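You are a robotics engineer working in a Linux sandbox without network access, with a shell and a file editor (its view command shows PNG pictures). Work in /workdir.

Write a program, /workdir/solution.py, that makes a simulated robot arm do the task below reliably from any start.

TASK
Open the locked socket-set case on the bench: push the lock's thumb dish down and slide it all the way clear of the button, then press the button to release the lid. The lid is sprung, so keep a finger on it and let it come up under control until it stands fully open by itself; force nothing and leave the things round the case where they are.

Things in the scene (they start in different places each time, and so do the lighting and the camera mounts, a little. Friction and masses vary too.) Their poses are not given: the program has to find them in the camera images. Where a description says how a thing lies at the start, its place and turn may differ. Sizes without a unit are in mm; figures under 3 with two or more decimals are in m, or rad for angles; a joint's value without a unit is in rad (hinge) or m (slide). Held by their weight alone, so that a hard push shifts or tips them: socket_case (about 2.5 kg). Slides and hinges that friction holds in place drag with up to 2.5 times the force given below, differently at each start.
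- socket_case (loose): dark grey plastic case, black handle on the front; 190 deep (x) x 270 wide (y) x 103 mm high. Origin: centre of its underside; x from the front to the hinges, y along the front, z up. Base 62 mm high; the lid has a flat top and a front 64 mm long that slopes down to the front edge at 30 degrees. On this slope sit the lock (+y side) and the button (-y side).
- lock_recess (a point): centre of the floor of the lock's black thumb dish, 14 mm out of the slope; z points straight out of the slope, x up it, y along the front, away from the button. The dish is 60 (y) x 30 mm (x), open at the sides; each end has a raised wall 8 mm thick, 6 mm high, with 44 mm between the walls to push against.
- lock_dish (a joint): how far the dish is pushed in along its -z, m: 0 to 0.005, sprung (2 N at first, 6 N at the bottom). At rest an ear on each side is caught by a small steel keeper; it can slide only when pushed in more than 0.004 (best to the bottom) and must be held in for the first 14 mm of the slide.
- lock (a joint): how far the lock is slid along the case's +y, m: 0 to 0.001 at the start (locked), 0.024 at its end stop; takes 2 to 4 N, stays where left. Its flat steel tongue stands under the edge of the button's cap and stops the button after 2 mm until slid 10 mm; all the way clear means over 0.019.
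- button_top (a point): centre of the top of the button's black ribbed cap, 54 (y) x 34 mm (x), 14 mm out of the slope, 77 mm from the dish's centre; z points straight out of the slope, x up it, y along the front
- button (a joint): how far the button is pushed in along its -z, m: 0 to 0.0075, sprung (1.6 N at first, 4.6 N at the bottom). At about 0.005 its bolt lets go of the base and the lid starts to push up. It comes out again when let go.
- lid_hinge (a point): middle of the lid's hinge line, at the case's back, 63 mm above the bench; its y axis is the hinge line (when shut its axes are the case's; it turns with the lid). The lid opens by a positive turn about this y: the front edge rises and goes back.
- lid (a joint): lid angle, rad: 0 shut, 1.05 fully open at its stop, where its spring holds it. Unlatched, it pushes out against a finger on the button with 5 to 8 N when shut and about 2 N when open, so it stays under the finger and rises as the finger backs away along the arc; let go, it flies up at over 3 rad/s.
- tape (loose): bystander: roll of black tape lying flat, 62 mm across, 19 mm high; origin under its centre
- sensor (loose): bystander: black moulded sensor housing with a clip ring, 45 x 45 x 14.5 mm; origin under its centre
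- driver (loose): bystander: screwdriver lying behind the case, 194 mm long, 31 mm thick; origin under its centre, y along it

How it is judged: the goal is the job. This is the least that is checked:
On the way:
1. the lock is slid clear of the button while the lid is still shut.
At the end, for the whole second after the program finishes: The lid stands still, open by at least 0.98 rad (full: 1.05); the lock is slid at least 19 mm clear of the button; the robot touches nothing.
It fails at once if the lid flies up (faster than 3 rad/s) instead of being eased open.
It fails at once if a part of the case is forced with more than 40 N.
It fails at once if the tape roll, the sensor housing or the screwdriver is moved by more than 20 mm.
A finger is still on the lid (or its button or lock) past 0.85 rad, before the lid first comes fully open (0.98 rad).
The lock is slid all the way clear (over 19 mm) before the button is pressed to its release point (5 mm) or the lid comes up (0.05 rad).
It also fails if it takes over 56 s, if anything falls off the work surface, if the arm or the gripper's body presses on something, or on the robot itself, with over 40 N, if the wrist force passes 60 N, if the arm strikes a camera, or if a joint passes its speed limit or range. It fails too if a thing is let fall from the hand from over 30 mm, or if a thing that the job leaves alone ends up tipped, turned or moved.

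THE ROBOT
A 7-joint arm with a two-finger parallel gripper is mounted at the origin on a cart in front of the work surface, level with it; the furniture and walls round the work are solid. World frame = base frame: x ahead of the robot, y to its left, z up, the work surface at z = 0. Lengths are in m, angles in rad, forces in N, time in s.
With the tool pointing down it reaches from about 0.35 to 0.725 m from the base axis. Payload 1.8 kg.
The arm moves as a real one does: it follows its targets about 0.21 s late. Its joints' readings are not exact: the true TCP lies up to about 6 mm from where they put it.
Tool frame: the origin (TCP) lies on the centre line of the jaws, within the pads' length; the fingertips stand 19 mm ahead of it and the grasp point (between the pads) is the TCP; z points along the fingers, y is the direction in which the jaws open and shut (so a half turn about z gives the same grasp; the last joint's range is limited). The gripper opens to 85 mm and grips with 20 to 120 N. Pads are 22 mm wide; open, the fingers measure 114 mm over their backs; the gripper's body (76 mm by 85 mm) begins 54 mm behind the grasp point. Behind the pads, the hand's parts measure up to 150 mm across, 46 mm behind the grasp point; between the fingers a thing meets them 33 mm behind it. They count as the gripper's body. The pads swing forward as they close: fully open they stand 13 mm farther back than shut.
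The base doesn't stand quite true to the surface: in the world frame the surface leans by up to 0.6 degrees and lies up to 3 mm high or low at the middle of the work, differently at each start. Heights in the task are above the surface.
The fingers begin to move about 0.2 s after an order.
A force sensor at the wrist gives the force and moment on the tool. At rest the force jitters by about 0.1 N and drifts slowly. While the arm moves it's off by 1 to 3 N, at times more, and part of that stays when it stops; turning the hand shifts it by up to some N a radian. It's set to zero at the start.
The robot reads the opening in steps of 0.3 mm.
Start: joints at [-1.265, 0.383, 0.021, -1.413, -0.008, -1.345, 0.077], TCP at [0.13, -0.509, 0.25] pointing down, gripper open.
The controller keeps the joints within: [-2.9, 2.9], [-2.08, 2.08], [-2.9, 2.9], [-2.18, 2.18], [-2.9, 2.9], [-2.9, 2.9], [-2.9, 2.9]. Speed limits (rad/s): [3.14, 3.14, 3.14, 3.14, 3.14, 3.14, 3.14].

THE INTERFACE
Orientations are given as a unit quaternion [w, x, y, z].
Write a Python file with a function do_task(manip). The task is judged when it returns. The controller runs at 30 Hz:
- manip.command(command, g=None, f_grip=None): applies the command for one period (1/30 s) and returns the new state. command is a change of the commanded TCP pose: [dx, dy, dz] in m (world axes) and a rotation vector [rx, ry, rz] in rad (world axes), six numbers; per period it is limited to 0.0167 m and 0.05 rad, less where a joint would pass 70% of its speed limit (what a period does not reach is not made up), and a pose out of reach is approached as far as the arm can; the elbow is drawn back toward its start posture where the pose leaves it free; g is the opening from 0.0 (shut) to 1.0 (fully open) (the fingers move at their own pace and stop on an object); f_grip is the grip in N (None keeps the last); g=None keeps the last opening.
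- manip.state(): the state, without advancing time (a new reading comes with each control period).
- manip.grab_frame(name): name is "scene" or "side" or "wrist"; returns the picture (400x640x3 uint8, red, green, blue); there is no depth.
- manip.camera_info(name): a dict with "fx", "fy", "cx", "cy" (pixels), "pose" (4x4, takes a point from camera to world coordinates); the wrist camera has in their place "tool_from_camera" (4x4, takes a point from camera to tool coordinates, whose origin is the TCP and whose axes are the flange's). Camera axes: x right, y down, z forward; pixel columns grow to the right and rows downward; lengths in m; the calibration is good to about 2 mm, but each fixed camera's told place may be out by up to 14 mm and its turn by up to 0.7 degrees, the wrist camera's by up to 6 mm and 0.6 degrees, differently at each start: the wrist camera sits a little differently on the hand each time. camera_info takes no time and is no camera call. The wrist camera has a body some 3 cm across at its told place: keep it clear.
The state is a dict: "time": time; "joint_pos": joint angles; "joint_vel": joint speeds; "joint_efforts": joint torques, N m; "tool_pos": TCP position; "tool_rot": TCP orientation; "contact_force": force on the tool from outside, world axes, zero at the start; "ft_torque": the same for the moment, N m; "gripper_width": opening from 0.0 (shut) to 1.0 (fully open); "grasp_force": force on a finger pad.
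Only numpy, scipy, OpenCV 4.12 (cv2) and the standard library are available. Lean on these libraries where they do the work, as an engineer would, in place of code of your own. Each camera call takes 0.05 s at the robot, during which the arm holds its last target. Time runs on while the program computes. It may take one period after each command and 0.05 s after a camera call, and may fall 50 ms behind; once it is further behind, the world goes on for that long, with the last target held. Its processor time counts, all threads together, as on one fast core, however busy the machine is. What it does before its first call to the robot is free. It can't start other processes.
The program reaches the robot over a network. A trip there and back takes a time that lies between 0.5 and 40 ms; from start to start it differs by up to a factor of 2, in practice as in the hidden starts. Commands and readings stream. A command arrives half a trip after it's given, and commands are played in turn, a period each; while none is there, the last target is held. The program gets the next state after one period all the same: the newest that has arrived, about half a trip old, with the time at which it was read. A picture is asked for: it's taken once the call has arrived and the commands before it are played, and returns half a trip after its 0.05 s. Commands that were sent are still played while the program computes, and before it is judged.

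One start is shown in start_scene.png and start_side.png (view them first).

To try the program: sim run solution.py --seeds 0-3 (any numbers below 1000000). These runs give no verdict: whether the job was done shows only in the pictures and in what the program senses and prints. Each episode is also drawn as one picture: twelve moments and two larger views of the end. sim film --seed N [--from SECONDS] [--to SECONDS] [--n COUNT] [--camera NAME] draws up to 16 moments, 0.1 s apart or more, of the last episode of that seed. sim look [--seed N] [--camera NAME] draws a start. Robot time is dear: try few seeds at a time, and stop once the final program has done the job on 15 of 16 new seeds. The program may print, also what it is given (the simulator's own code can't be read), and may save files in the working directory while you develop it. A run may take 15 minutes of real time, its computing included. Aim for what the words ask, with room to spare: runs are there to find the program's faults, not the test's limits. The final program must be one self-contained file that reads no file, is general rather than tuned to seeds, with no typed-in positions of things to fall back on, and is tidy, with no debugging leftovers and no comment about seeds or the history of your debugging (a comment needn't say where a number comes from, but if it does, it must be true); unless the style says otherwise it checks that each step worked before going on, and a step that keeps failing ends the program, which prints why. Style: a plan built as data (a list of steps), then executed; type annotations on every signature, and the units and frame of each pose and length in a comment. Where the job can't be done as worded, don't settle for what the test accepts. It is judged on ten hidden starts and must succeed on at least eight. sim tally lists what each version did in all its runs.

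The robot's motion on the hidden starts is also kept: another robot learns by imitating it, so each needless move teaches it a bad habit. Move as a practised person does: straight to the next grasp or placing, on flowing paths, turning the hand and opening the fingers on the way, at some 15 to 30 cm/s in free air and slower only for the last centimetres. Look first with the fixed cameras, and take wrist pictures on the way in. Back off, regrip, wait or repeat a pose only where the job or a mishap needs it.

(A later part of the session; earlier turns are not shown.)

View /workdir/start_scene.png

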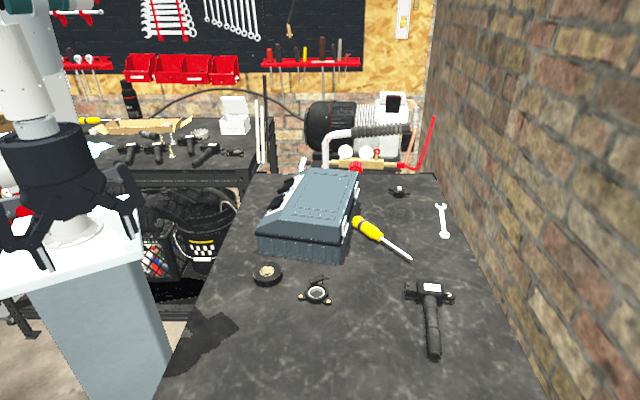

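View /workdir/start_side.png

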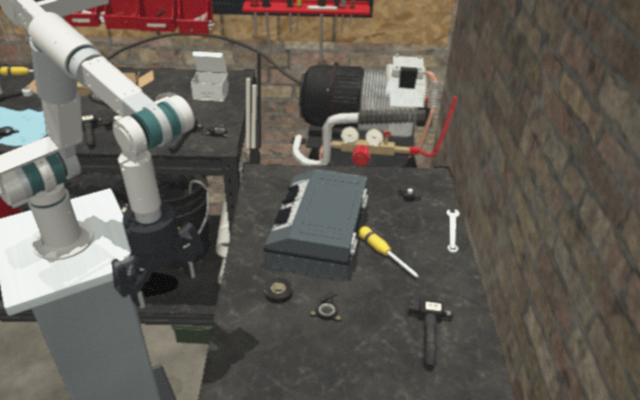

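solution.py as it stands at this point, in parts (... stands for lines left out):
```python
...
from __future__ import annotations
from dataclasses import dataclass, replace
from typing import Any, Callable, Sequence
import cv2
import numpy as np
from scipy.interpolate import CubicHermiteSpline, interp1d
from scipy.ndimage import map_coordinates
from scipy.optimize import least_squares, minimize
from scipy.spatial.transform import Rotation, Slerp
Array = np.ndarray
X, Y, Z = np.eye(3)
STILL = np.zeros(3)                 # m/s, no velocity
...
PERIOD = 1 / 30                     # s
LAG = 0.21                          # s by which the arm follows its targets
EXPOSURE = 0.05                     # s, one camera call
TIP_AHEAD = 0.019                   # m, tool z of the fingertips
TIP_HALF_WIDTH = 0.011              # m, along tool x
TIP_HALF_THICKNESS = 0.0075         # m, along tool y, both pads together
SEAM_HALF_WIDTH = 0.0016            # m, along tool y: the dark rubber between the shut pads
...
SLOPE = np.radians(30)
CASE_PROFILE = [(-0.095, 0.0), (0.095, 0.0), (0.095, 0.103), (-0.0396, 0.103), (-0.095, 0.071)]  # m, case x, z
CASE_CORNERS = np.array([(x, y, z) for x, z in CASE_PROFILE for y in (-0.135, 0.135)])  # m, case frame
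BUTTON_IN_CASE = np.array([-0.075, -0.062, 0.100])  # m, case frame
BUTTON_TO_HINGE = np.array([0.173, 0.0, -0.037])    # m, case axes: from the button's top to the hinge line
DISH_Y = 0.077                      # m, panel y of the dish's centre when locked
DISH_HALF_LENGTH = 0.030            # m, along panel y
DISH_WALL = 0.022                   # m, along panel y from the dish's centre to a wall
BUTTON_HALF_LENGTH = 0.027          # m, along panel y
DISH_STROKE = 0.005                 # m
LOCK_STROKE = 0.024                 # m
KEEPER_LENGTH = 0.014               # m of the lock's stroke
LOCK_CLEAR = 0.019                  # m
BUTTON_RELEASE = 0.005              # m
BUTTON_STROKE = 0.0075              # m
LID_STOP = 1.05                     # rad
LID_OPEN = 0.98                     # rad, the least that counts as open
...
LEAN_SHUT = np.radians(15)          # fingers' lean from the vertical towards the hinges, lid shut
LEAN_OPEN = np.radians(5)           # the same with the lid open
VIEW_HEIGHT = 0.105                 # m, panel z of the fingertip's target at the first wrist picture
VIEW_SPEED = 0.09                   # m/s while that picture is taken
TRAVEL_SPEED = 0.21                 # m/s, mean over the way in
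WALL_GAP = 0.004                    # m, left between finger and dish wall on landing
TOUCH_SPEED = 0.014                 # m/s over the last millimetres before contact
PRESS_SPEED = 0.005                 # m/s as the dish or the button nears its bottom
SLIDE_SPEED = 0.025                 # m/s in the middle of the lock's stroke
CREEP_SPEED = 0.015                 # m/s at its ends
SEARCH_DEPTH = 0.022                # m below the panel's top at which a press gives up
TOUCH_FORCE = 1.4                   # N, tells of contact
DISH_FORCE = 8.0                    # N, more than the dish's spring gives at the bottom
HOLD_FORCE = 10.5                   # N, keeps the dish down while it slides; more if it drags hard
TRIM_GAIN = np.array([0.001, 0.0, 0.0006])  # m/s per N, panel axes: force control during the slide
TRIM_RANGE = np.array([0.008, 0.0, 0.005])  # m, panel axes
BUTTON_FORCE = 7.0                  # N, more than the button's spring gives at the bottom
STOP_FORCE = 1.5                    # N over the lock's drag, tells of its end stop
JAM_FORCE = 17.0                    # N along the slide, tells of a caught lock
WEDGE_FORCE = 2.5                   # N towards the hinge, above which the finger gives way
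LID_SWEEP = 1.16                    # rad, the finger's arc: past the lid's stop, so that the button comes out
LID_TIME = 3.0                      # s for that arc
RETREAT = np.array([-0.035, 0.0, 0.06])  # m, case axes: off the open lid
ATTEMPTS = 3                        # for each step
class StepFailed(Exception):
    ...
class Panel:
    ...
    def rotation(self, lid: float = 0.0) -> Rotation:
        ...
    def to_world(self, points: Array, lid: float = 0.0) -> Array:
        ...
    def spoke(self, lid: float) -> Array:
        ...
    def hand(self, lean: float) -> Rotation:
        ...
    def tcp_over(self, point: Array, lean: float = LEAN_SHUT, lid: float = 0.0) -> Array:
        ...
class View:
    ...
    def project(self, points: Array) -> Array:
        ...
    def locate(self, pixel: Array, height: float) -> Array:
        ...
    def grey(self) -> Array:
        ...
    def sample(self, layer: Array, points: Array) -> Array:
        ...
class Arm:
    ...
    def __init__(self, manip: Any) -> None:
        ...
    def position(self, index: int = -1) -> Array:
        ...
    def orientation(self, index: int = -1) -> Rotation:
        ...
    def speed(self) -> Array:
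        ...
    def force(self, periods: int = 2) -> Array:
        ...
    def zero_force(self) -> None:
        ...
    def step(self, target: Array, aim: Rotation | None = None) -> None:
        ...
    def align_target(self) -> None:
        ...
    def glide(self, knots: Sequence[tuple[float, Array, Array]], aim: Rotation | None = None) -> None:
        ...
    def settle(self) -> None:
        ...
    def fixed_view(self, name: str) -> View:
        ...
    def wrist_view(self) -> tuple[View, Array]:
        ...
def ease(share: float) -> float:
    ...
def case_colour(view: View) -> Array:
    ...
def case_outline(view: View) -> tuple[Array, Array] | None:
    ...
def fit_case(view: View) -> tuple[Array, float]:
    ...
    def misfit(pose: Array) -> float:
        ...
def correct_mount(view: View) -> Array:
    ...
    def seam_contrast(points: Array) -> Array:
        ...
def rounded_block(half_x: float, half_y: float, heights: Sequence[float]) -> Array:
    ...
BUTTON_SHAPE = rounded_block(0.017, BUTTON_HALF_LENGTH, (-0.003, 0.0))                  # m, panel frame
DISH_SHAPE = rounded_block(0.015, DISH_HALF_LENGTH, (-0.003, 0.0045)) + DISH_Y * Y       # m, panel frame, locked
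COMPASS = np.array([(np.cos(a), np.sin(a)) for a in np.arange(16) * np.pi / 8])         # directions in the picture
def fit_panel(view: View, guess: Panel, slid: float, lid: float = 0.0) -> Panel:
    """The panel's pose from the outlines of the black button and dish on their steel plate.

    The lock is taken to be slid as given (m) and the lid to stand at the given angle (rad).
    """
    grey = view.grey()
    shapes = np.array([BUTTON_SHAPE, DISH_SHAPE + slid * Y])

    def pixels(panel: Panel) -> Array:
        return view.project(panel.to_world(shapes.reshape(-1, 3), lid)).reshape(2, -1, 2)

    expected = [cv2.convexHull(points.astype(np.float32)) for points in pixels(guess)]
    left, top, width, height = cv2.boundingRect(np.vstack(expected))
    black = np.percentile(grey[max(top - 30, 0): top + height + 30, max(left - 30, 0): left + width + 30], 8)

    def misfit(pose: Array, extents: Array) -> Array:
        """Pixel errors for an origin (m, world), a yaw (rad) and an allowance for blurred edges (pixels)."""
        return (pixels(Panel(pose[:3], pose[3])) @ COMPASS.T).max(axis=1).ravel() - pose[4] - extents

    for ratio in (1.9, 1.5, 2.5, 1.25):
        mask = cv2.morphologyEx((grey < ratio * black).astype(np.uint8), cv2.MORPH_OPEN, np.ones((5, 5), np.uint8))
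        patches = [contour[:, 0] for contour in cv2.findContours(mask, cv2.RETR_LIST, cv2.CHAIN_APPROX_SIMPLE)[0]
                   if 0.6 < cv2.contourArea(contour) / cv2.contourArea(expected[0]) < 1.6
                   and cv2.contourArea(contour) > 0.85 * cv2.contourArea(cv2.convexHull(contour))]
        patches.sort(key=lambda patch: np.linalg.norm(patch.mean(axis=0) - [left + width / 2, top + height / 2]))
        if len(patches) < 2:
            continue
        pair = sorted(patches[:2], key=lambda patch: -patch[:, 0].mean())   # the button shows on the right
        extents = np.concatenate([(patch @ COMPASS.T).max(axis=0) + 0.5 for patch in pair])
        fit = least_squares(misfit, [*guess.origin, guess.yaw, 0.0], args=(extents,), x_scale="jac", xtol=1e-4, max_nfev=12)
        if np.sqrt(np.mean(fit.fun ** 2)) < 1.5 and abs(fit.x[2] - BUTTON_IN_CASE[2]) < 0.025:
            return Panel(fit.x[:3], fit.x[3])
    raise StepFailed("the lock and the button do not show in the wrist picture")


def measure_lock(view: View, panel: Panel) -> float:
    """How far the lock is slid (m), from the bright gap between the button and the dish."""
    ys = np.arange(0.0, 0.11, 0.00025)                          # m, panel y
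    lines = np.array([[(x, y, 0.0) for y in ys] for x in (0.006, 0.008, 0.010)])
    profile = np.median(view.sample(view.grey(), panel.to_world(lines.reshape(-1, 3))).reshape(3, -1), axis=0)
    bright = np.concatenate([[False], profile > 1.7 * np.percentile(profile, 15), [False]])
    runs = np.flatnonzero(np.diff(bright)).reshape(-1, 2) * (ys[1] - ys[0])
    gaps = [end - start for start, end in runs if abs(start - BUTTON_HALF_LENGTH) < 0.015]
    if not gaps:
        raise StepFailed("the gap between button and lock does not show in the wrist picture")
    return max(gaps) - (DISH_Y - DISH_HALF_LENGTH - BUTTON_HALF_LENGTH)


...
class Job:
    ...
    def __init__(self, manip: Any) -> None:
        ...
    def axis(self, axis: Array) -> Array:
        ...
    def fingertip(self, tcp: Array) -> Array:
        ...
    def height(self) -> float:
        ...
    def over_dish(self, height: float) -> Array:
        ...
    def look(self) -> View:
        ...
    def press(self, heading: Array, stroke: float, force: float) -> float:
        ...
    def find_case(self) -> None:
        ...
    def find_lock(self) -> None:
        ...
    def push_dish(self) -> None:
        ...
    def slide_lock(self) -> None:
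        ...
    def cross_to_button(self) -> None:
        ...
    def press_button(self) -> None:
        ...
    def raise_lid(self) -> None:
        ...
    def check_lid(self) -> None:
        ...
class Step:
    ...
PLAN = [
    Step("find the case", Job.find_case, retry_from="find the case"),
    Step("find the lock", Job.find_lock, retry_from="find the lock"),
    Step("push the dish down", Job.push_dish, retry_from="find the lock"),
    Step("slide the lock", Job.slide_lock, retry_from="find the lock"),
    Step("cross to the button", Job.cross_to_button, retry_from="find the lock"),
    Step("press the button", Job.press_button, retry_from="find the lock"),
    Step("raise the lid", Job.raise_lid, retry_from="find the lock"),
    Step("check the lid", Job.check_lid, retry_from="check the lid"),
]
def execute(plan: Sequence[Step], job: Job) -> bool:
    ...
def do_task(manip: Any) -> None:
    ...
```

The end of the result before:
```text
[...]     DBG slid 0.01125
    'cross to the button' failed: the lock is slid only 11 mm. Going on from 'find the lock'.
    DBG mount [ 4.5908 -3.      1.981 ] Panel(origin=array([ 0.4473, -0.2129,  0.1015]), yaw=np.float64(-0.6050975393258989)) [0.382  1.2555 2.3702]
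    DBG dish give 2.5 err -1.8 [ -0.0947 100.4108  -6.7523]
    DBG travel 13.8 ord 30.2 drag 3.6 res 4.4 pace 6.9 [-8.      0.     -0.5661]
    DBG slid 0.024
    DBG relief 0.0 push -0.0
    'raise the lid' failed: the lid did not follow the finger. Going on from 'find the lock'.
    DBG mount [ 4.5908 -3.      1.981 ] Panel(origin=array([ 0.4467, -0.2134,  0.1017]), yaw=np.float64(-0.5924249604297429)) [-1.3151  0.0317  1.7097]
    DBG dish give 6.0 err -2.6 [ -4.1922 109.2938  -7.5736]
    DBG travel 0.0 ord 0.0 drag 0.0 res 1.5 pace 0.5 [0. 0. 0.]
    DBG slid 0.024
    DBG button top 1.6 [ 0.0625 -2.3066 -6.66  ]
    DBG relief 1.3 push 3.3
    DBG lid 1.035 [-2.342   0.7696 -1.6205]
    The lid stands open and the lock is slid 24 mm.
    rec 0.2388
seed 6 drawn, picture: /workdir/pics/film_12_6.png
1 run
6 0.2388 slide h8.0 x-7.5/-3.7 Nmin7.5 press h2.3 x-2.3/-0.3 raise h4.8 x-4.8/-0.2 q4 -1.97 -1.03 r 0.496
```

```bash
cd /workdir; cat > st.py <<'E'
from solution import *
import pickle,glob,time
np.set_printoptions(precision=1,suppress=True,linewidth=160)
rng=np.random.default_rng(0)
def W(s):
    T=np.eye(4);T[:3,:3]=Rotation.from_quat(np.roll(s['tool_rot'],-1)).as_matrix();T[:3,3]=s['tool_pos'];return T
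for f in sorted(glob.glob('d/r_*')):
    log,pics=pickle.load(open(f,'rb'));w=[p for p in pics if p[0]=='wrist'];pan=Panel(*log[-1][4]);O=[];Ms=[];bad=0;S=[];bad2=0
    for i in range(20):
        def aug(I): return np.clip(255*(I/255.)**rng.uniform(.8,1.25)*rng.uniform(.6,1.5)+rng.normal(0,3,I.shape),0,255).astype(np.uint8)
        p=w[0];I=aug(p[2])
        try:
            M=correct_mount(View(I,p[3],p[3]['tool_from_camera']));Ms.append(M[:3,3]*1e3)
            g=Panel(pan.origin+rng.uniform(-1,1,3)*[.025,.025,.01],pan.yaw+rng.uniform(-.08,.08))
            O.append(fit_panel(View(I,p[3],W(p[4])@M),g,.0005).origin*1e3)
        except StepFailed as e: bad+=1
        p=w[-2];S.append(measure_lock(View(aug(p[2]),p[3],W(p[4])@M),pan)*1e3)
        p=w[-1]
        try: fit_panel(View(aug(p[2]),p[3],W(p[4])@M),pan,.0235,1.05)
        except StepFailed: bad2+=1
    print(f,bad,bad2,np.ptp(Ms,axis=0),np.ptp(O,axis=0),np.array([min(S),max(S)]))
T=[]
for f in sorted(glob.glob('d/r_*')):
    w=[p for p in pickle.load(open(f,'rb'))[1] if p[0]=='wrist'];T.append(np.hstack([w[k][2][90:350] for k in(0,-2,-1)]))
cv2.imwrite('pics/v.png',cv2.resize(np.vstack(T)[...,::-1],None,fx=.85,fy=.85,interpolation=cv2.INTER_AREA))
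E
python3 st.py
```

View /workdir/pics/v.png

```text
d/r_0.2074.pk 0 0 [0. 0. 0.] [0.2 0.2 0.5] [23.5 26. ]
d/r_0.2154.pk 0 0 [0. 0. 0.] [0.1 0.2 0.9] [24.  24.5]
d/r_0.2263.pk 0 0 [0. 0. 0.] [0.1 0.2 1.1] [23.  23.2]
d/r_0.2291.pk 0 0 [0. 0. 0.] [0.2 0.3 0.6] [22.8 23.3]
d/r_0.2388.pk 0 0 [0. 0. 0.] [0.2 0.2 0.8] [24.7 25.2]
d/r_0.2392.pk 0 0 [0. 0. 0.] [0.1 0.2 0.8] [23.3 24. ]
```

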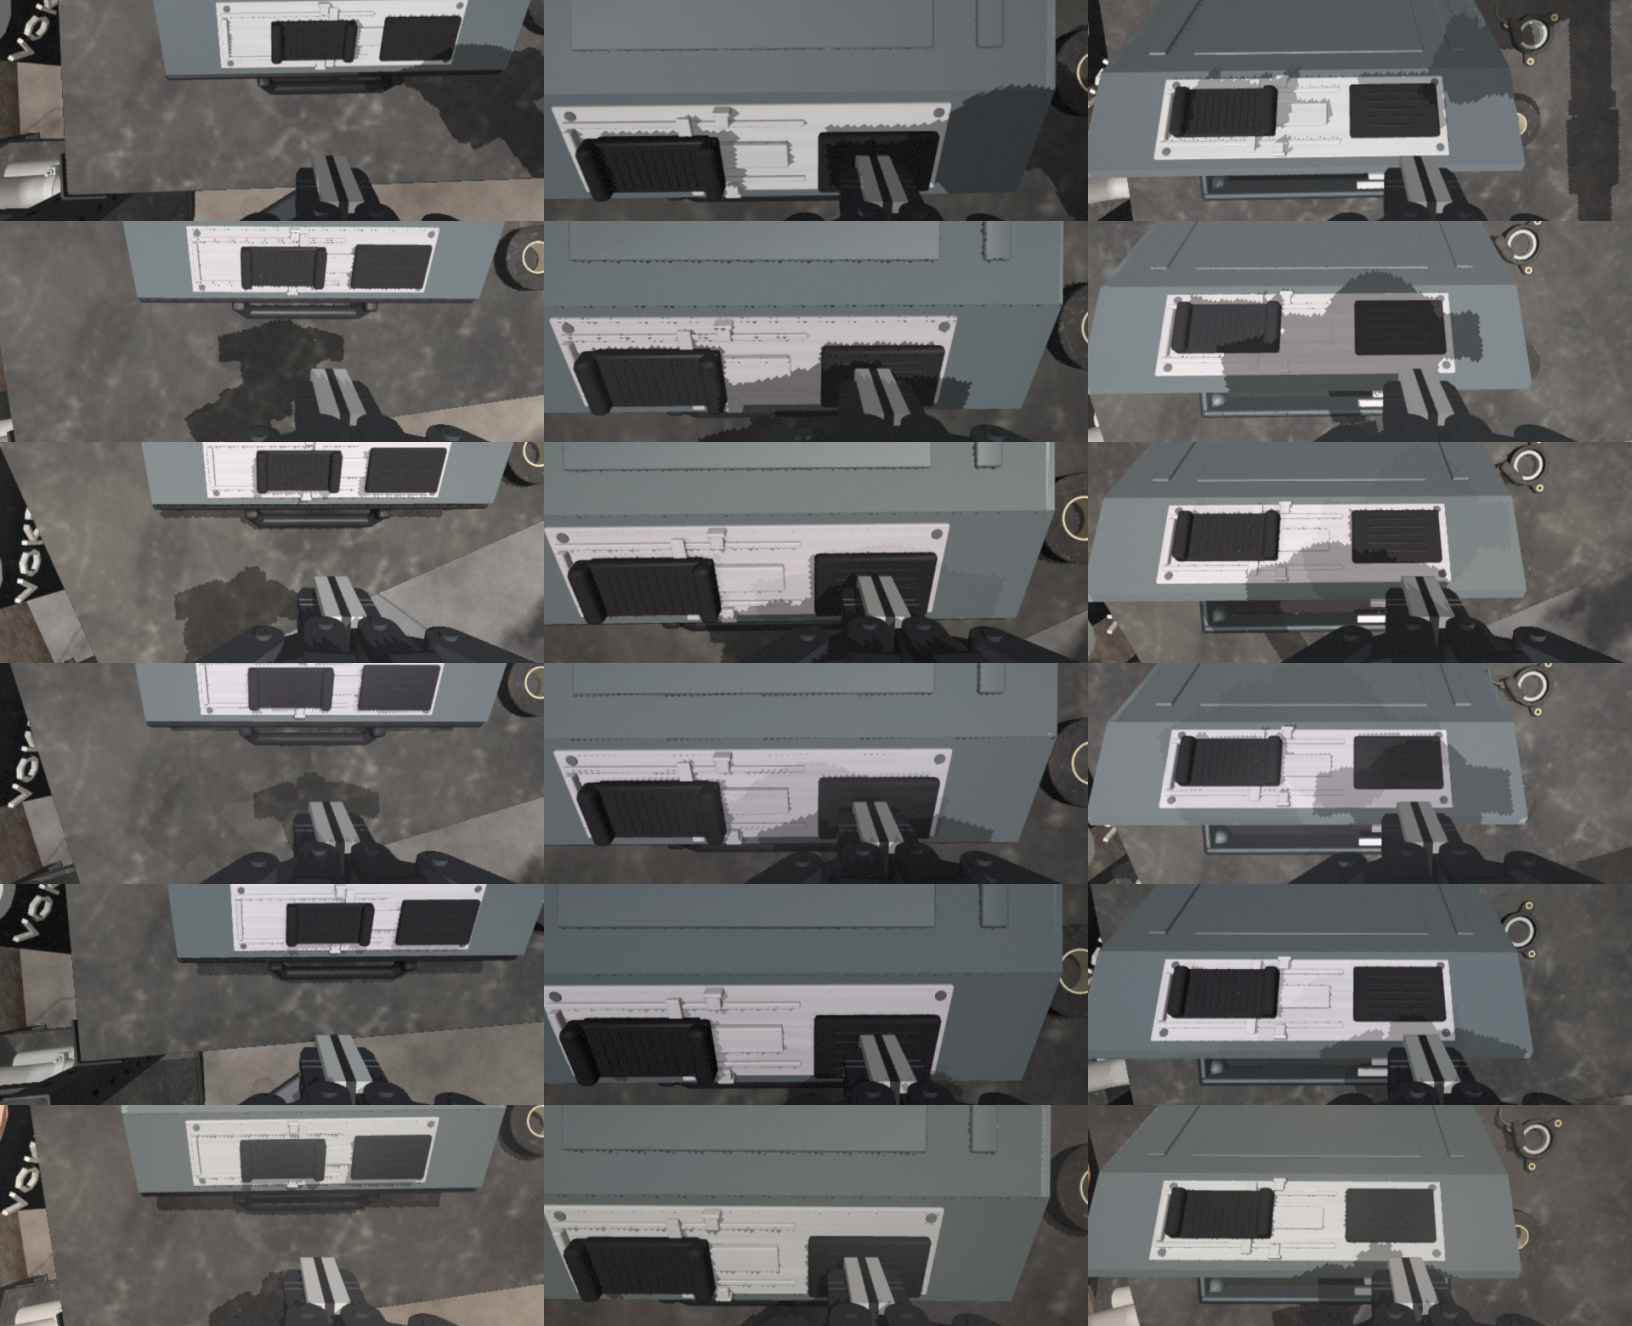

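```bash
cd /workdir; cp solution.py dbg_solution.py; python3 - <<'E'
s=open('solution.py').read()
def rep(a,b):
    global s
    assert s.count(a)==1,a
    s=s.replace(a,b)
rep('''    black = np.percentile(grey[max(top - 30, 0): top + height + 30, max(left - 30, 0): left + width + 30], 8)
''','''    black, steel = np.percentile(grey[max(top - 30, 0): top + height + 30, max(left - 30, 0): left + width + 30], [8, 95])
''')
rep('''    for ratio in (1.9, 1.5, 2.5, 1.25):
        mask = cv2.morphologyEx((grey < ratio * black).astype(np.uint8), cv2.MORPH_OPEN, np.ones((5, 5), np.uint8))
''','''    for level in (0.3, 0.2, 0.45, 0.12, 0.6, 0.75):             # shadow calls for a lower cut, glare for a higher
        dark = (grey < black + level * (steel - black)).astype(np.uint8)
        mask = cv2.morphologyEx(dark, cv2.MORPH_OPEN, np.ones((5, 5), np.uint8))
''')
rep('''    bright = np.concatenate([[False], profile > 1.7 * np.percentile(profile, 15), [False]])
''','''    black, steel = np.percentile(profile, [15, 92])
    bright = np.concatenate([[False], profile > black + 0.33 * (steel - black), [False]])
''')
open('dbg_solution.py','w').write(s)
s=''.join(l for l in s.splitlines(True) if 'DBG' not in l)
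open('solution.py','w').write(s)
E
python3 st.py; cat solution.py; awk 'length>120{print FILENAME": "FNR": "length}' solution.py
```

```text
d/r_0.2074.pk 0 0 [0. 0. 0.] [0.2 0.1 0.8] [22.5 23. ]
d/r_0.2154.pk 0 0 [0. 0. 0.] [0.1 0.1 0.5] [23.3 23.8]
d/r_0.2263.pk 0 0 [0. 0. 0.] [0.1 0.2 1. ] [22.8 22.8]
d/r_0.2291.pk 0 0 [0. 0. 0.] [0.1 0.1 0.7] [22.3 22.8]
d/r_0.2388.pk 0 0 [0. 0. 0.] [0.2 0.2 0.8] [24.2 24.7]
d/r_0.2392.pk 0 0 [0. 0. 0.] [0.1 0.2 0.7] [23.3 23.3]
"""Unlock the socket-set case, press its button and ease the sprung lid open.

The shut gripper is used as one finger throughout. Units are m, rad, N and s. Frames:
  world  the robot's base frame, z up
  case   centre of the case's underside; x towards the hinges, y along the front, z up
  panel  centre of the button's top; x up the slope, y towards the lock, z out of the slope
  tool   the TCP; z along the fingers, x towards the wrist camera
"""
from __future__ import annotations

from dataclasses import dataclass, replace
from typing import Any, Callable, Sequence

import cv2
import numpy as np
from scipy.interpolate import CubicHermiteSpline, interp1d
from scipy.ndimage import map_coordinates
from scipy.optimize import least_squares, minimize
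from scipy.spatial.transform import Rotation, Slerp

Array = np.ndarray
X, Y, Z = np.eye(3)
STILL = np.zeros(3)                 # m/s, no velocity

# The robot
PERIOD = 1 / 30                     # s
LAG = 0.21                          # s by which the arm follows its targets
EXPOSURE = 0.05                     # s, one camera call
TIP_AHEAD = 0.019                   # m, tool z of the fingertips
TIP_HALF_WIDTH = 0.011              # m, along tool x
TIP_HALF_THICKNESS = 0.0075         # m, along tool y, both pads together
SEAM_HALF_WIDTH = 0.0016            # m, along tool y: the dark rubber between the shut pads

# The case
SLOPE = np.radians(30)
CASE_PROFILE = [(-0.095, 0.0), (0.095, 0.0), (0.095, 0.103), (-0.0396, 0.103), (-0.095, 0.071)]  # m, case x, z
CASE_CORNERS = np.array([(x, y, z) for x, z in CASE_PROFILE for y in (-0.135, 0.135)])  # m, case frame
BUTTON_IN_CASE = np.array([-0.075, -0.062, 0.100])  # m, case frame
BUTTON_TO_HINGE = np.array([0.173, 0.0, -0.037])    # m, case axes: from the button's top to the hinge line
DISH_Y = 0.077                      # m, panel y of the dish's centre when locked
DISH_HALF_LENGTH = 0.030            # m, along panel y
DISH_WALL = 0.022                   # m, along panel y from the dish's centre to a wall
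BUTTON_HALF_LENGTH = 0.027          # m, along panel y
DISH_STROKE = 0.005                 # m
LOCK_STROKE = 0.024                 # m
KEEPER_LENGTH = 0.014               # m of the lock's stroke
LOCK_CLEAR = 0.019                  # m
BUTTON_RELEASE = 0.005              # m
BUTTON_STROKE = 0.0075              # m
LID_STOP = 1.05                     # rad
LID_OPEN = 0.98                     # rad, the least that counts as open

# The moves
LEAN_SHUT = np.radians(15)          # fingers' lean from the vertical towards the hinges, lid shut
LEAN_OPEN = np.radians(5)           # the same with the lid open
VIEW_HEIGHT = 0.105                 # m, panel z of the fingertip's target at the first wrist picture
VIEW_SPEED = 0.09                   # m/s while that picture is taken
TRAVEL_SPEED = 0.21                 # m/s, mean over the way in
WALL_GAP = 0.004                    # m, left between finger and dish wall on landing
TOUCH_SPEED = 0.014                 # m/s over the last millimetres before contact
PRESS_SPEED = 0.005                 # m/s as the dish or the button nears its bottom
SLIDE_SPEED = 0.025                 # m/s in the middle of the lock's stroke
CREEP_SPEED = 0.015                 # m/s at its ends
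SEARCH_DEPTH = 0.022                # m below the panel's top at which a press gives up
TOUCH_FORCE = 1.4                   # N, tells of contact
DISH_FORCE = 8.0                    # N, more than the dish's spring gives at the bottom
HOLD_FORCE = 10.5                   # N, keeps the dish down while it slides; more if it drags hard
TRIM_GAIN = np.array([0.001, 0.0, 0.0006])  # m/s per N, panel axes: force control during the slide
TRIM_RANGE = np.array([0.008, 0.0, 0.005])  # m, panel axes
BUTTON_FORCE = 7.0                  # N, more than the button's spring gives at the bottom
STOP_FORCE = 1.5                    # N over the lock's drag, tells of its end stop
JAM_FORCE = 17.0                    # N along the slide, tells of a caught lock
WEDGE_FORCE = 2.5                   # N towards the hinge, above which the finger gives way
LID_SWEEP = 1.16                    # rad, the finger's arc: past the lid's stop, so that the button comes out
LID_TIME = 3.0                      # s for that arc
RETREAT = np.array([-0.035, 0.0, 0.06])  # m, case axes: off the open lid
ATTEMPTS = 3                        # for each step


class StepFailed(Exception):
    """A step's check did not pass; the message says why."""


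# ---------------------------------------------------------------- geometry

@dataclass(frozen=True)
class Panel:
    """Pose of the panel frame with the lid shut."""
    origin: Array                   # m, world
    yaw: float                      # rad, the case's turn about world z

    def rotation(self, lid: float = 0.0) -> Rotation:
        """World from panel, with the lid at the given angle (rad)."""
        return Rotation.from_euler("ZY", [self.yaw, lid - SLOPE])

    def to_world(self, points: Array, lid: float = 0.0) -> Array:
        """Panel points (m) in the world (m), with the lid at the given angle (rad)."""
        return self.origin + self.spoke(lid) - self.spoke(0.0) + self.rotation(lid).apply(points)

    def spoke(self, lid: float) -> Array:
        """From the hinge line to the button's top (m, world axes), with the lid at the given angle (rad)."""
        return Rotation.from_euler("ZY", [self.yaw, lid]).apply(-BUTTON_TO_HINGE)

    def hand(self, lean: float) -> Rotation:
        """World from tool, for fingers that lean (rad) from the vertical towards the hinges."""
        return Rotation.from_euler("ZYX", [self.yaw, -lean, np.pi])

    def tcp_over(self, point: Array, lean: float = LEAN_SHUT, lid: float = 0.0) -> Array:
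        """TCP (m, world) for a fingertip set flat on a panel point (m) and then rocked on its edge to the lean."""
        rock = SLOPE - lid - lean
        centre = point + TIP_HALF_WIDTH * np.sign(rock) * np.array([1 - np.cos(rock), 0.0, np.sin(rock)])
        return self.to_world(centre, lid) - self.hand(lean).apply(TIP_AHEAD * Z)


@dataclass(frozen=True)
class View:
    """A picture with its calibration."""
    image: Array                    # rows x columns x RGB
    info: dict[str, Any]            # focal lengths and centre, pixels
    pose: Array                     # 4x4, world from camera, m

    def project(self, points: Array) -> Array:
        """Pixels (column, row) of world points (m)."""
        local = (points - self.pose[:3, 3]) @ self.pose[:3, :3]
        return local[..., :2] / local[..., 2:] * [self.info["fx"], self.info["fy"]] + [self.info["cx"], self.info["cy"]]

    def locate(self, pixel: Array, height: float) -> Array:
        """The world point (m) at the given world height (m) that shows at a pixel (column, row)."""
        ray = self.pose[:3, :3] @ [(pixel[0] - self.info["cx"]) / self.info["fx"],
                                   (pixel[1] - self.info["cy"]) / self.info["fy"], 1.0]
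        return self.pose[:3, 3] + ray * (height - self.pose[2, 3]) / min(ray[2], -1e-6)

    def grey(self) -> Array:
        """The picture's brightness, lightly smoothed."""
        return cv2.GaussianBlur(cv2.cvtColor(self.image, cv2.COLOR_RGB2GRAY).astype(np.float32), (0, 0), 0.8)

    def sample(self, layer: Array, points: Array) -> Array:
        """Values of a picture-sized layer where the world points (m) show."""
        return map_coordinates(layer, np.moveaxis(self.project(points), -1, 0)[::-1], order=1, mode="nearest")


# ---------------------------------------------------------------- the robot

class Arm:
    """Streams absolute TCP targets (m, world) to the robot and keeps the recent readings."""

    def __init__(self, manip: Any) -> None:
        self.manip = manip
        self.states = [manip.state()]
        self.target = self.position()               # m, world
        self.aim = self.orientation()               # world from tool
        self.velocity = STILL                       # m/s, world, of the target
        self.sent = [(self.states[0]["time"], self.target)]
        self.tare = np.zeros(3)                     # N, world

    def position(self, index: int = -1) -> Array:
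        """A TCP reading (m, world), by default the newest."""
        return np.array(self.states[index]["tool_pos"])

    def orientation(self, index: int = -1) -> Rotation:
        """A reading of world from tool, by default the newest."""
        return Rotation.from_quat(np.roll(self.states[index]["tool_rot"], -1))

    def speed(self) -> Array:
        """The TCP's velocity (m/s, world) over the last readings."""
        return (self.position() - self.position(-5)) / (self.states[-1]["time"] - self.states[-5]["time"])

    def force(self, periods: int = 2) -> Array:
        """Mean force on the tool (N, world) over the last periods."""
        return np.mean([state["contact_force"] for state in self.states[-periods:]], axis=0) - self.tare

    def zero_force(self) -> None:
        """Take the present force as that of free air."""
        self.tare = self.tare + self.force(6)

    def step(self, target: Array, aim: Rotation | None = None) -> None:
        """Command a TCP position (m, world) and orientation for one period, with the fingers shut."""
        aim = self.aim if aim is None else aim
        change = np.concatenate([target - self.target, (aim * self.aim.inv()).as_rotvec()])
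        self.states.append(self.manip.command(change, g=0.0))
        self.target, self.aim, self.velocity = target, aim, change[:3] / PERIOD
        self.sent.append((self.states[-1]["time"], target))

    def align_target(self) -> None:
        """Take the steady offset between targets and readings out of the stored targets."""
        times, targets = map(np.array, zip(*self.sent))
        due = interp1d(times, targets, axis=0)
        offset = np.mean([state["tool_pos"] - due(state["time"] - LAG) for state in self.states[-3:]], axis=0)
        self.target = self.target + offset
        self.sent = list(zip(times, targets + offset))

    def glide(self, knots: Sequence[tuple[float, Array, Array]], aim: Rotation | None = None) -> None:
        """Flow through knots of (time from now in s, TCP in m, velocity in m/s; world), turning to aim."""
        times, points, velocities = zip((0.0, self.target, self.velocity), *knots)
        path = CubicHermiteSpline(times, points, velocities)
        turn = Slerp([0, 1], Rotation.concatenate([self.aim, self.aim if aim is None else aim]))
        for share in np.linspace(0, 1, round(times[-1] / PERIOD) + 1)[1:]:
            self.step(path(share * times[-1]), turn(ease(min(share / 0.85, 1.0))))

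    def settle(self) -> None:
        """Hold the target until the arm has caught up with it."""
        for _ in range(round(1.5 * LAG / PERIOD)):
            self.step(self.target)

    def fixed_view(self, name: str) -> View:
        """A picture from a fixed camera."""
        info = self.manip.camera_info(name)
        return View(self.manip.grab_frame(name), info, np.array(info["pose"]))

    def wrist_view(self) -> tuple[View, Array]:
        """A wrist picture, posed in the tool frame, and world from tool (4x4, m) when it was taken."""
        info = self.manip.camera_info("wrist")
        image = self.manip.grab_frame("wrist")
        self.states.append(self.manip.state())
        before, after = self.states[-2]["time"], self.states[-1]["time"]
        share = np.clip(1 - EXPOSURE / max(after - before, EXPOSURE), 0, 1)
        tool = np.eye(4)
        tool[:3, :3] = self.orientation().as_matrix()
        tool[:3, 3] = (1 - share) * self.position(-2) + share * self.position()
        return View(image, info, np.array(info["tool_from_camera"])), tool


def ease(share: float) -> float:
    """Smooth rise from 0 to 1."""
    return share * share * (3 - 2 * share)


# ---------------------------------------------------------------- vision

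def case_colour(view: View) -> Array:
    """Mask of the pixels that are bluer than the bench by about as much as the case is."""
    red, green, blue = cv2.split(cv2.GaussianBlur(view.image.astype(np.float32), (0, 0), 1.2))
    blueness = np.log((blue + green + 10) / (2 * red + 10))
    rows, columns = blueness.shape
    middle = blueness[rows // 3: 5 * rows // 6: 2, columns // 3: 2 * columns // 3: 2]
    bench, case = np.percentile(middle, [45, 93])
    mask = (blueness > bench + 0.55 * (case - bench)).astype(np.uint8)
    return cv2.morphologyEx(mask, cv2.MORPH_OPEN, np.ones((5, 5), np.uint8))


def case_outline(view: View) -> tuple[Array, Array] | None:
    """Convex outline (pixels) and rough centre (m, world) of the largest case-coloured patch in reach."""
    mask = cv2.morphologyEx(case_colour(view), cv2.MORPH_CLOSE, np.ones((7, 7), np.uint8))
    for contour in sorted(cv2.findContours(mask, cv2.RETR_EXTERNAL, cv2.CHAIN_APPROX_SIMPLE)[0],
                          key=cv2.contourArea, reverse=True):
        outline = cv2.convexHull(contour).astype(np.float32)
        left, top, width, height = cv2.boundingRect(contour)
        centre = view.locate(np.array([left + width / 2, top + height / 2]), CASE_CORNERS[:, 2].mean())
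        if 0.4 < np.hypot(*centre[:2]) < 0.85 and centre[0] > 0.2:
            return outline, centre
    return None


def fit_case(view: View) -> tuple[Array, float]:
    """The case's (x, y in m, yaw in rad; world) from its outline, and the overlap of the fit (0 to 1)."""
    found = case_outline(view)
    if found is None:
        return np.zeros(3), 0.0
    outline, centre = found

    def misfit(pose: Array) -> float:
        corners = Rotation.from_rotvec(pose[2] * Z).apply(CASE_CORNERS) + [pose[0], pose[1], 0.0]
        model = cv2.convexHull(view.project(corners).astype(np.float32))
        common = cv2.intersectConvexConvex(outline, model)[0]
        return 1 - common / (cv2.contourArea(outline) + cv2.contourArea(model) - common)

    facing_robot = np.arctan2(centre[1], centre[0])
    start = min((np.array([centre[0], centre[1], facing_robot + turn]) for turn in np.linspace(-0.8, 0.8, 9)), key=misfit)
    simplex = start + np.vstack([np.zeros(3), np.diag([0.02, 0.02, 0.2])])
    fit = minimize(misfit, start, method="Nelder-Mead", options={"initial_simplex": simplex, "xatol": 2e-3, "fatol": 2e-3})
    return fit.x, 1 - fit.fun


def correct_mount(view: View) -> Array:
    """Tool from camera (4x4, m), shifted so that the shut pads lie where the picture shows them.

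    The view is posed in the tool frame. The pads show as two light strips with a dark seam between.
    """
    brightness = np.log(view.grey() + 5)
    tip = np.array([TIP_HALF_WIDTH, 0.0, TIP_AHEAD])            # m, tool: the tip's edge that faces the camera
< truncated lines 287-334 >
...eight = cv2.boundingRect(np.vstack(expected))
    black, steel = np.percentile(grey[max(top - 30, 0): top + height + 30, max(left - 30, 0): left + width + 30], [8, 95])

    def misfit(pose: Array, extents: Array) -> Array:
        """Pixel errors for an origin (m, world), a yaw (rad) and an allowance for blurred edges (pixels)."""
        return (pixels(Panel(pose[:3], pose[3])) @ COMPASS.T).max(axis=1).ravel() - pose[4] - extents

    for level in (0.3, 0.2, 0.45, 0.12, 0.6, 0.75):             # shadow calls for a lower cut, glare for a higher
        dark = (grey < black + level * (steel - black)).astype(np.uint8)
        mask = cv2.morphologyEx(dark, cv2.MORPH_OPEN, np.ones((5, 5), np.uint8))
        patches = [contour[:, 0] for contour in cv2.findContours(mask, cv2.RETR_LIST, cv2.CHAIN_APPROX_SIMPLE)[0]
                   if 0.6 < cv2.contourArea(contour) / cv2.contourArea(expected[0]) < 1.6
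                   and cv2.contourArea(contour) > 0.85 * cv2.contourArea(cv2.convexHull(contour))]
        patches.sort(key=lambda patch: np.linalg.norm(patch.mean(axis=0) - [left + width / 2, top + height / 2]))
        if len(patches) < 2:
            continue
        pair = sorted(patches[:2], key=lambda patch: -patch[:, 0].mean())   # the button shows on the right
        extents = np.concatenate([(patch @ COMPASS.T).max(axis=0) + 0.5 for patch in pair])
        fit = least_squares(misfit, [*guess.origin, guess.yaw, 0.0], args=(extents,), x_scale="jac", xtol=1e-4, max_nfev=12)
        if np.sqrt(np.mean(fit.fun ** 2)) < 1.5 and abs(fit.x[2] - BUTTON_IN_CASE[2]) < 0.025:
            return Panel(fit.x[:3], fit.x[3])
    raise StepFailed("the lock and the button do not show in the wrist picture")


def measure_lock(view: View, panel: Panel) -> float:
    """How far the lock is slid (m), from the bright gap between the button and the dish."""
    ys = np.arange(0.0, 0.11, 0.00025)                          # m, panel y
    lines = np.array([[(x, y, 0.0) for y in ys] for x in (0.006, 0.008, 0.010)])
    profile = np.median(view.sample(view.grey(), panel.to_world(lines.reshape(-1, 3))).reshape(3, -1), axis=0)
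    black, steel = np.percentile(profile, [15, 92])
    bright = np.concatenate([[False], profile > black + 0.33 * (steel - black), [False]])
    runs = np.flatnonzero(np.diff(bright)).reshape(-1, 2) * (ys[1] - ys[0])
    gaps = [end - start for start, end in runs if abs(start - BUTTON_HALF_LENGTH) < 0.015]
    if not gaps:
        raise StepFailed("the gap between button and lock does not show in the wrist picture")
    return max(gaps) - (DISH_Y - DISH_HALF_LENGTH - BUTTON_HALF_LENGTH)


# ---------------------------------------------------------------- the steps

class Job:
    """The steps of the job and what they have found out so far. A step raises StepFailed if its check fails."""
    panel: Panel
    mount: Array                    # 4x4, tool from wrist camera, m

    def __init__(self, manip: Any) -> None:
        self.arm = Arm(manip)
        self.slid = 0.0005          # m, the lock's slide as last known
        self.view_height = VIEW_HEIGHT  # m, panel z

    def axis(self, axis: Array) -> Array:
        """A panel axis in the world, with the lid shut."""
        return self.panel.rotation().apply(axis)

    def fingertip(self, tcp: Array) -> Array:
        """The panel point (m, lid shut) that the fingertip is at for a TCP position (m, world)."""
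        return self.panel.rotation().inv().apply(tcp - self.panel.tcp_over(np.zeros(3)))

    def height(self) -> float:
        """The fingertip's panel z (m, lid shut), by the newest reading."""
        return self.fingertip(self.arm.position())[2]

    def over_dish(self, height: float) -> Array:
        """TCP (m, world) at a panel height (m) over the dish, beside the wall that the finger will push."""
        along = DISH_Y + self.slid + DISH_WALL - TIP_HALF_THICKNESS - WALL_GAP
        return self.panel.tcp_over(np.array([-0.001, along, height]))

    def look(self) -> View:
        """A wrist picture posed in the world, through the corrected camera mount."""
        view, tool = self.arm.wrist_view()
        return replace(view, pose=tool @ self.mount)

    def press(self, heading: Array, stroke: float, force: float) -> float:
        """Touch a sprung part of the given stroke (m) and push it in until it resists with the force (N).

        After contact the finger goes along the heading (world), steeper than the slope's normal, so as not to
        shove the case. Returns the panel z (m) at which the part was touched.
        """
        arm, normal = self.arm, self.axis(Z)
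        touched = None                                          # m, panel z
        while (push := arm.force() @ normal) < force:
            height = self.fingertip(arm.target)[2]
            if height < -SEARCH_DEPTH:
                raise StepFailed("the finger met nothing firm")
            if push < TOUCH_FORCE:
                touched = None
            elif touched is None:
                touched = self.fingertip(arm.position(-2))[2]
            if touched is None:
                velocity = -TOUCH_SPEED * normal
            else:
                velocity = heading * (TOUCH_SPEED if touched - height < stroke - 0.001 else PRESS_SPEED)
            arm.step(arm.target + velocity * PERIOD)
        return self.height() if touched is None else touched

    def find_case(self) -> None:
        """Place the case roughly from its outline in the fixed cameras."""
        fits = [fit_case(self.arm.fixed_view(name)) for name in ("scene", "side")]
        least = max(0.8, max(overlap for _, overlap in fits) - 0.06)
        poses = [pose for pose, overlap in fits if overlap >= least]
        if not poses:
            raise StepFailed("neither fixed camera shows the case")
        x, y, yaw = np.mean(poses, axis=0)
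        self.panel = Panel(Rotation.from_euler("z", yaw).apply(BUTTON_IN_CASE) + [x, y, 0.0], yaw)

    def find_lock(self) -> None:
        """Swing in towards the dish, shutting the fingers, and place it exactly from a wrist picture on the way."""
        arm, inward = self.arm, -VIEW_SPEED * self.axis(Z)
        goal = self.over_dish(self.view_height)
        self.view_height += 0.02                                # a further try looks from farther off
        duration = max(0.5 + np.linalg.norm(goal - arm.target) / TRAVEL_SPEED, 1.2)
        arm.glide([(duration - 0.3, goal - 0.3 * inward, inward), (duration, goal, inward)], self.panel.hand(LEAN_SHUT))
        arm.align_target()
        view, tool = arm.wrist_view()
        self.mount = correct_mount(view)
        self.panel = fit_panel(replace(view, pose=tool @ self.mount), self.panel, self.slid)

    def push_dish(self) -> None:
        """Land in the dish and push it to the bottom; the touch fixes the panel's height."""
        arm, normal = self.arm, self.axis(Z)
        inward = -TOUCH_SPEED * normal
        arm.glide([(1.0, self.over_dish(0.014), 2 * inward), (1.2, self.over_dish(0.010), inward)], self.panel.hand(LEAN_SHUT))
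        arm.zero_force()
        give = self.press(-Z, DISH_STROKE, DISH_FORCE) - self.height()
        error = self.height() + DISH_STROKE
        held_in = 0.002 < self.slid < KEEPER_LENGTH + 0.002     # a half-slid dish stays down under its keepers
        if give < DISH_STROKE / 2 and not held_in:
            raise StepFailed("what the finger pressed did not give like the dish")
        self.panel = replace(self.panel, origin=self.panel.origin + error * normal)

    def slide_lock(self) -> None:
        """Hold the dish down and slide it until its end stop is felt.

        The case slips easily, so the finger's load is kept upright, where it adds to the case's grip on the bench.
        The arm has play across its own plane: the target's lead over the finger is laid in that direction, and
        the way made is taken from the readings.
        """
        arm, side, normal = self.arm, self.axis(Y), self.axis(Z)
        back = np.cross(side, Z)                                # world, level, towards the hinges
        play = np.cross(Z, arm.position())
        play = play / (play @ side)                             # world, per unit of way along the slide
        play -= 0.35 * max(play @ normal, 0.0) * normal         # errs towards keeping the dish down
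        start, start_target, remaining = arm.position(), arm.target, LOCK_STROKE - self.slid
        ordered, speed = 0.0, 0.0                               # m and m/s of the target along the slide
        drag = 0.0                                              # N, the most met before the stop can come
        trim = np.zeros(3)                                      # m, panel axes: keeps the load steady and upright
        while (travel := (arm.position() - start) @ side) < remaining + WALL_GAP + 0.001:
            force, pace = arm.force(3), arm.speed() @ side
            resistance = -force @ side
            if travel < remaining - 0.002:
                drag = max(drag, resistance)
            elif resistance > drag + STOP_FORCE or pace < CREEP_SPEED / 2:
                break
            if resistance > JAM_FORCE or ordered - travel > 0.03:
                break
            coming = min(travel + LAG * max(pace, 0.0), ordered)
            cruising = 0.002 < travel and coming < remaining - 0.005
            speed += np.clip((SLIDE_SPEED if cruising else CREEP_SPEED) - speed, -0.004, 0.003)
            ordered += speed * PERIOD
            excess = np.array([force @ back, 0.0, force @ normal - np.clip(2.5 * drag, HOLD_FORCE, 20)])
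            trim = np.clip(trim + TRIM_GAIN * excess * PERIOD, -TRIM_RANGE, TRIM_RANGE)
            arm.step(start_target + coming * side + (ordered - coming) * play + self.axis(trim))

    def cross_to_button(self) -> None:
        """Hop from the dish to just over the button, and see from there that the lock is clear."""
        arm, side, normal = self.arm, self.axis(Y), self.axis(Z)
        spot = np.array([0.003, 0.0, 0.0])                      # m, panel
        arm.velocity = STILL
        lift_off = self.panel.tcp_over(np.array([0.0, self.fingertip(arm.position())[1] - 0.006, 0.014]))
        arm.glide([(0.35, lift_off, 0.05 * normal - 0.08 * side),
                   (1.0, self.panel.tcp_over(spot + 0.013 * Z + 0.006 * Y), -0.045 * normal - 0.06 * side),
                   (1.25, self.panel.tcp_over(spot + 0.006 * Z), -TOUCH_SPEED * normal)])
        self.slid = float(np.clip(measure_lock(self.look(), self.panel), 0.0, LOCK_STROKE))
        if self.slid < LOCK_CLEAR + 0.001:
            raise StepFailed(f"the lock is slid only {self.slid * 1000:.0f} mm")

    def press_button(self) -> None:
        """Press the button to the bottom, which frees the lid."""
        heading = self.arm.aim.apply(Z)
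        self.arm.zero_force()
        top = max(self.press(heading, BUTTON_STROKE, BUTTON_FORCE), 0.0)    # m, panel z
        if top - self.height() < BUTTON_RELEASE:                # either blocked, or the freed lid pushes back
            self.press(heading, 0.0, 2 * BUTTON_FORCE)
        if (depth := top - self.height()) < BUTTON_RELEASE:
            raise StepFailed(f"the button stopped after {depth * 1000:.0f} mm")

    def raise_lid(self) -> None:
        """Back away along the lid's arc with the finger on the button, then lift off the open lid."""
        arm, panel = self.arm, self.panel
        start = self.fingertip(arm.target)
        relief = 0.0                                            # m, given way from the hinge
        pushes = []                                             # N, the lid's push early in the arc
        for share in map(ease, np.linspace(0, 1, round(LID_TIME / PERIOD) + 1)[1:]):
            lid = LID_SWEEP * share
            lean = LEAN_SHUT + (LEAN_OPEN - LEAN_SHUT) * share
            outward = panel.spoke(lid) / np.linalg.norm(BUTTON_TO_HINGE)
            relief = min(relief + 0.0008 * max(arm.force(3) @ outward - WEDGE_FORCE, 0.0) * PERIOD, 0.005)
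            spot = start + 0.004 * share * Z                    # the button comes out as the lid's push fades
            arm.step(panel.tcp_over(spot, lean, lid) + relief * outward, panel.hand(lean))
            if 0.15 < lid < 0.5:
                pushes.append(arm.force() @ panel.rotation(lid).apply(Z))
        arm.glide([(0.6, arm.target + Rotation.from_euler("z", panel.yaw).apply(RETREAT), STILL)])
        if np.mean(pushes) < TOUCH_FORCE:
            raise StepFailed("the lid did not follow the finger")

    def check_lid(self) -> None:
        """See that the lid stands open by itself."""
        self.arm.settle()
        shift = fit_panel(self.look(), self.panel, self.slid, LID_STOP).origin - self.panel.origin
        spoke = self.panel.spoke(LID_STOP)
        lid = LID_STOP + np.cross(spoke, shift) @ self.axis(Y) / (spoke @ spoke)
        if lid < LID_OPEN:
            raise StepFailed(f"the lid stands at only {lid:.2f} rad")


# ---------------------------------------------------------------- the plan

@dataclass(frozen=True)
class Step:
    """An entry of the plan."""
    name: str
    action: Callable[[Job], None]
    retry_from: str                 # name of the step to go on from if this one fails


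PLAN = [
    Step("find the case", Job.find_case, retry_from="find the case"),
    Step("find the lock", Job.find_lock, retry_from="find the lock"),
    Step("push the dish down", Job.push_dish, retry_from="find the lock"),
    Step("slide the lock", Job.slide_lock, retry_from="find the lock"),
    Step("cross to the button", Job.cross_to_button, retry_from="find the lock"),
    Step("press the button", Job.press_button, retry_from="find the lock"),
    Step("raise the lid", Job.raise_lid, retry_from="find the lock"),
    Step("check the lid", Job.check_lid, retry_from="check the lid"),
]


def execute(plan: Sequence[Step], job: Job) -> bool:
    """Run the plan, retrying failed steps. Returns whether it ran to its end."""
    names = [step.name for step in plan]
    failures = dict.fromkeys(names, 0)
    index = 0
    while index < len(plan):
        step = plan[index]
        try:
            step.action(job)
            index += 1
        except StepFailed as reason:
            failures[step.name] += 1
            if failures[step.name] == ATTEMPTS:
                print(f"Stopped: '{step.name}' failed {ATTEMPTS} times: {reason}.")
                return False
            print(f"'{step.name}' failed: {reason}. Going on from '{step.retry_from}'.")
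            index = names.index(step.retry_from)
            job.arm.velocity = STILL
    return True


def do_task(manip: Any) -> None:
    """Open the case."""
    job = Job(manip)
    if execute(PLAN, job):
        print(f"The lid stands open and the lock is slid {job.slid * 1000:.0f} mm.")
solution.py: 268: 122
solution.py: 270: 123
solution.py: 329: 122
solution.py: 346: 124
solution.py: 449: 127
```

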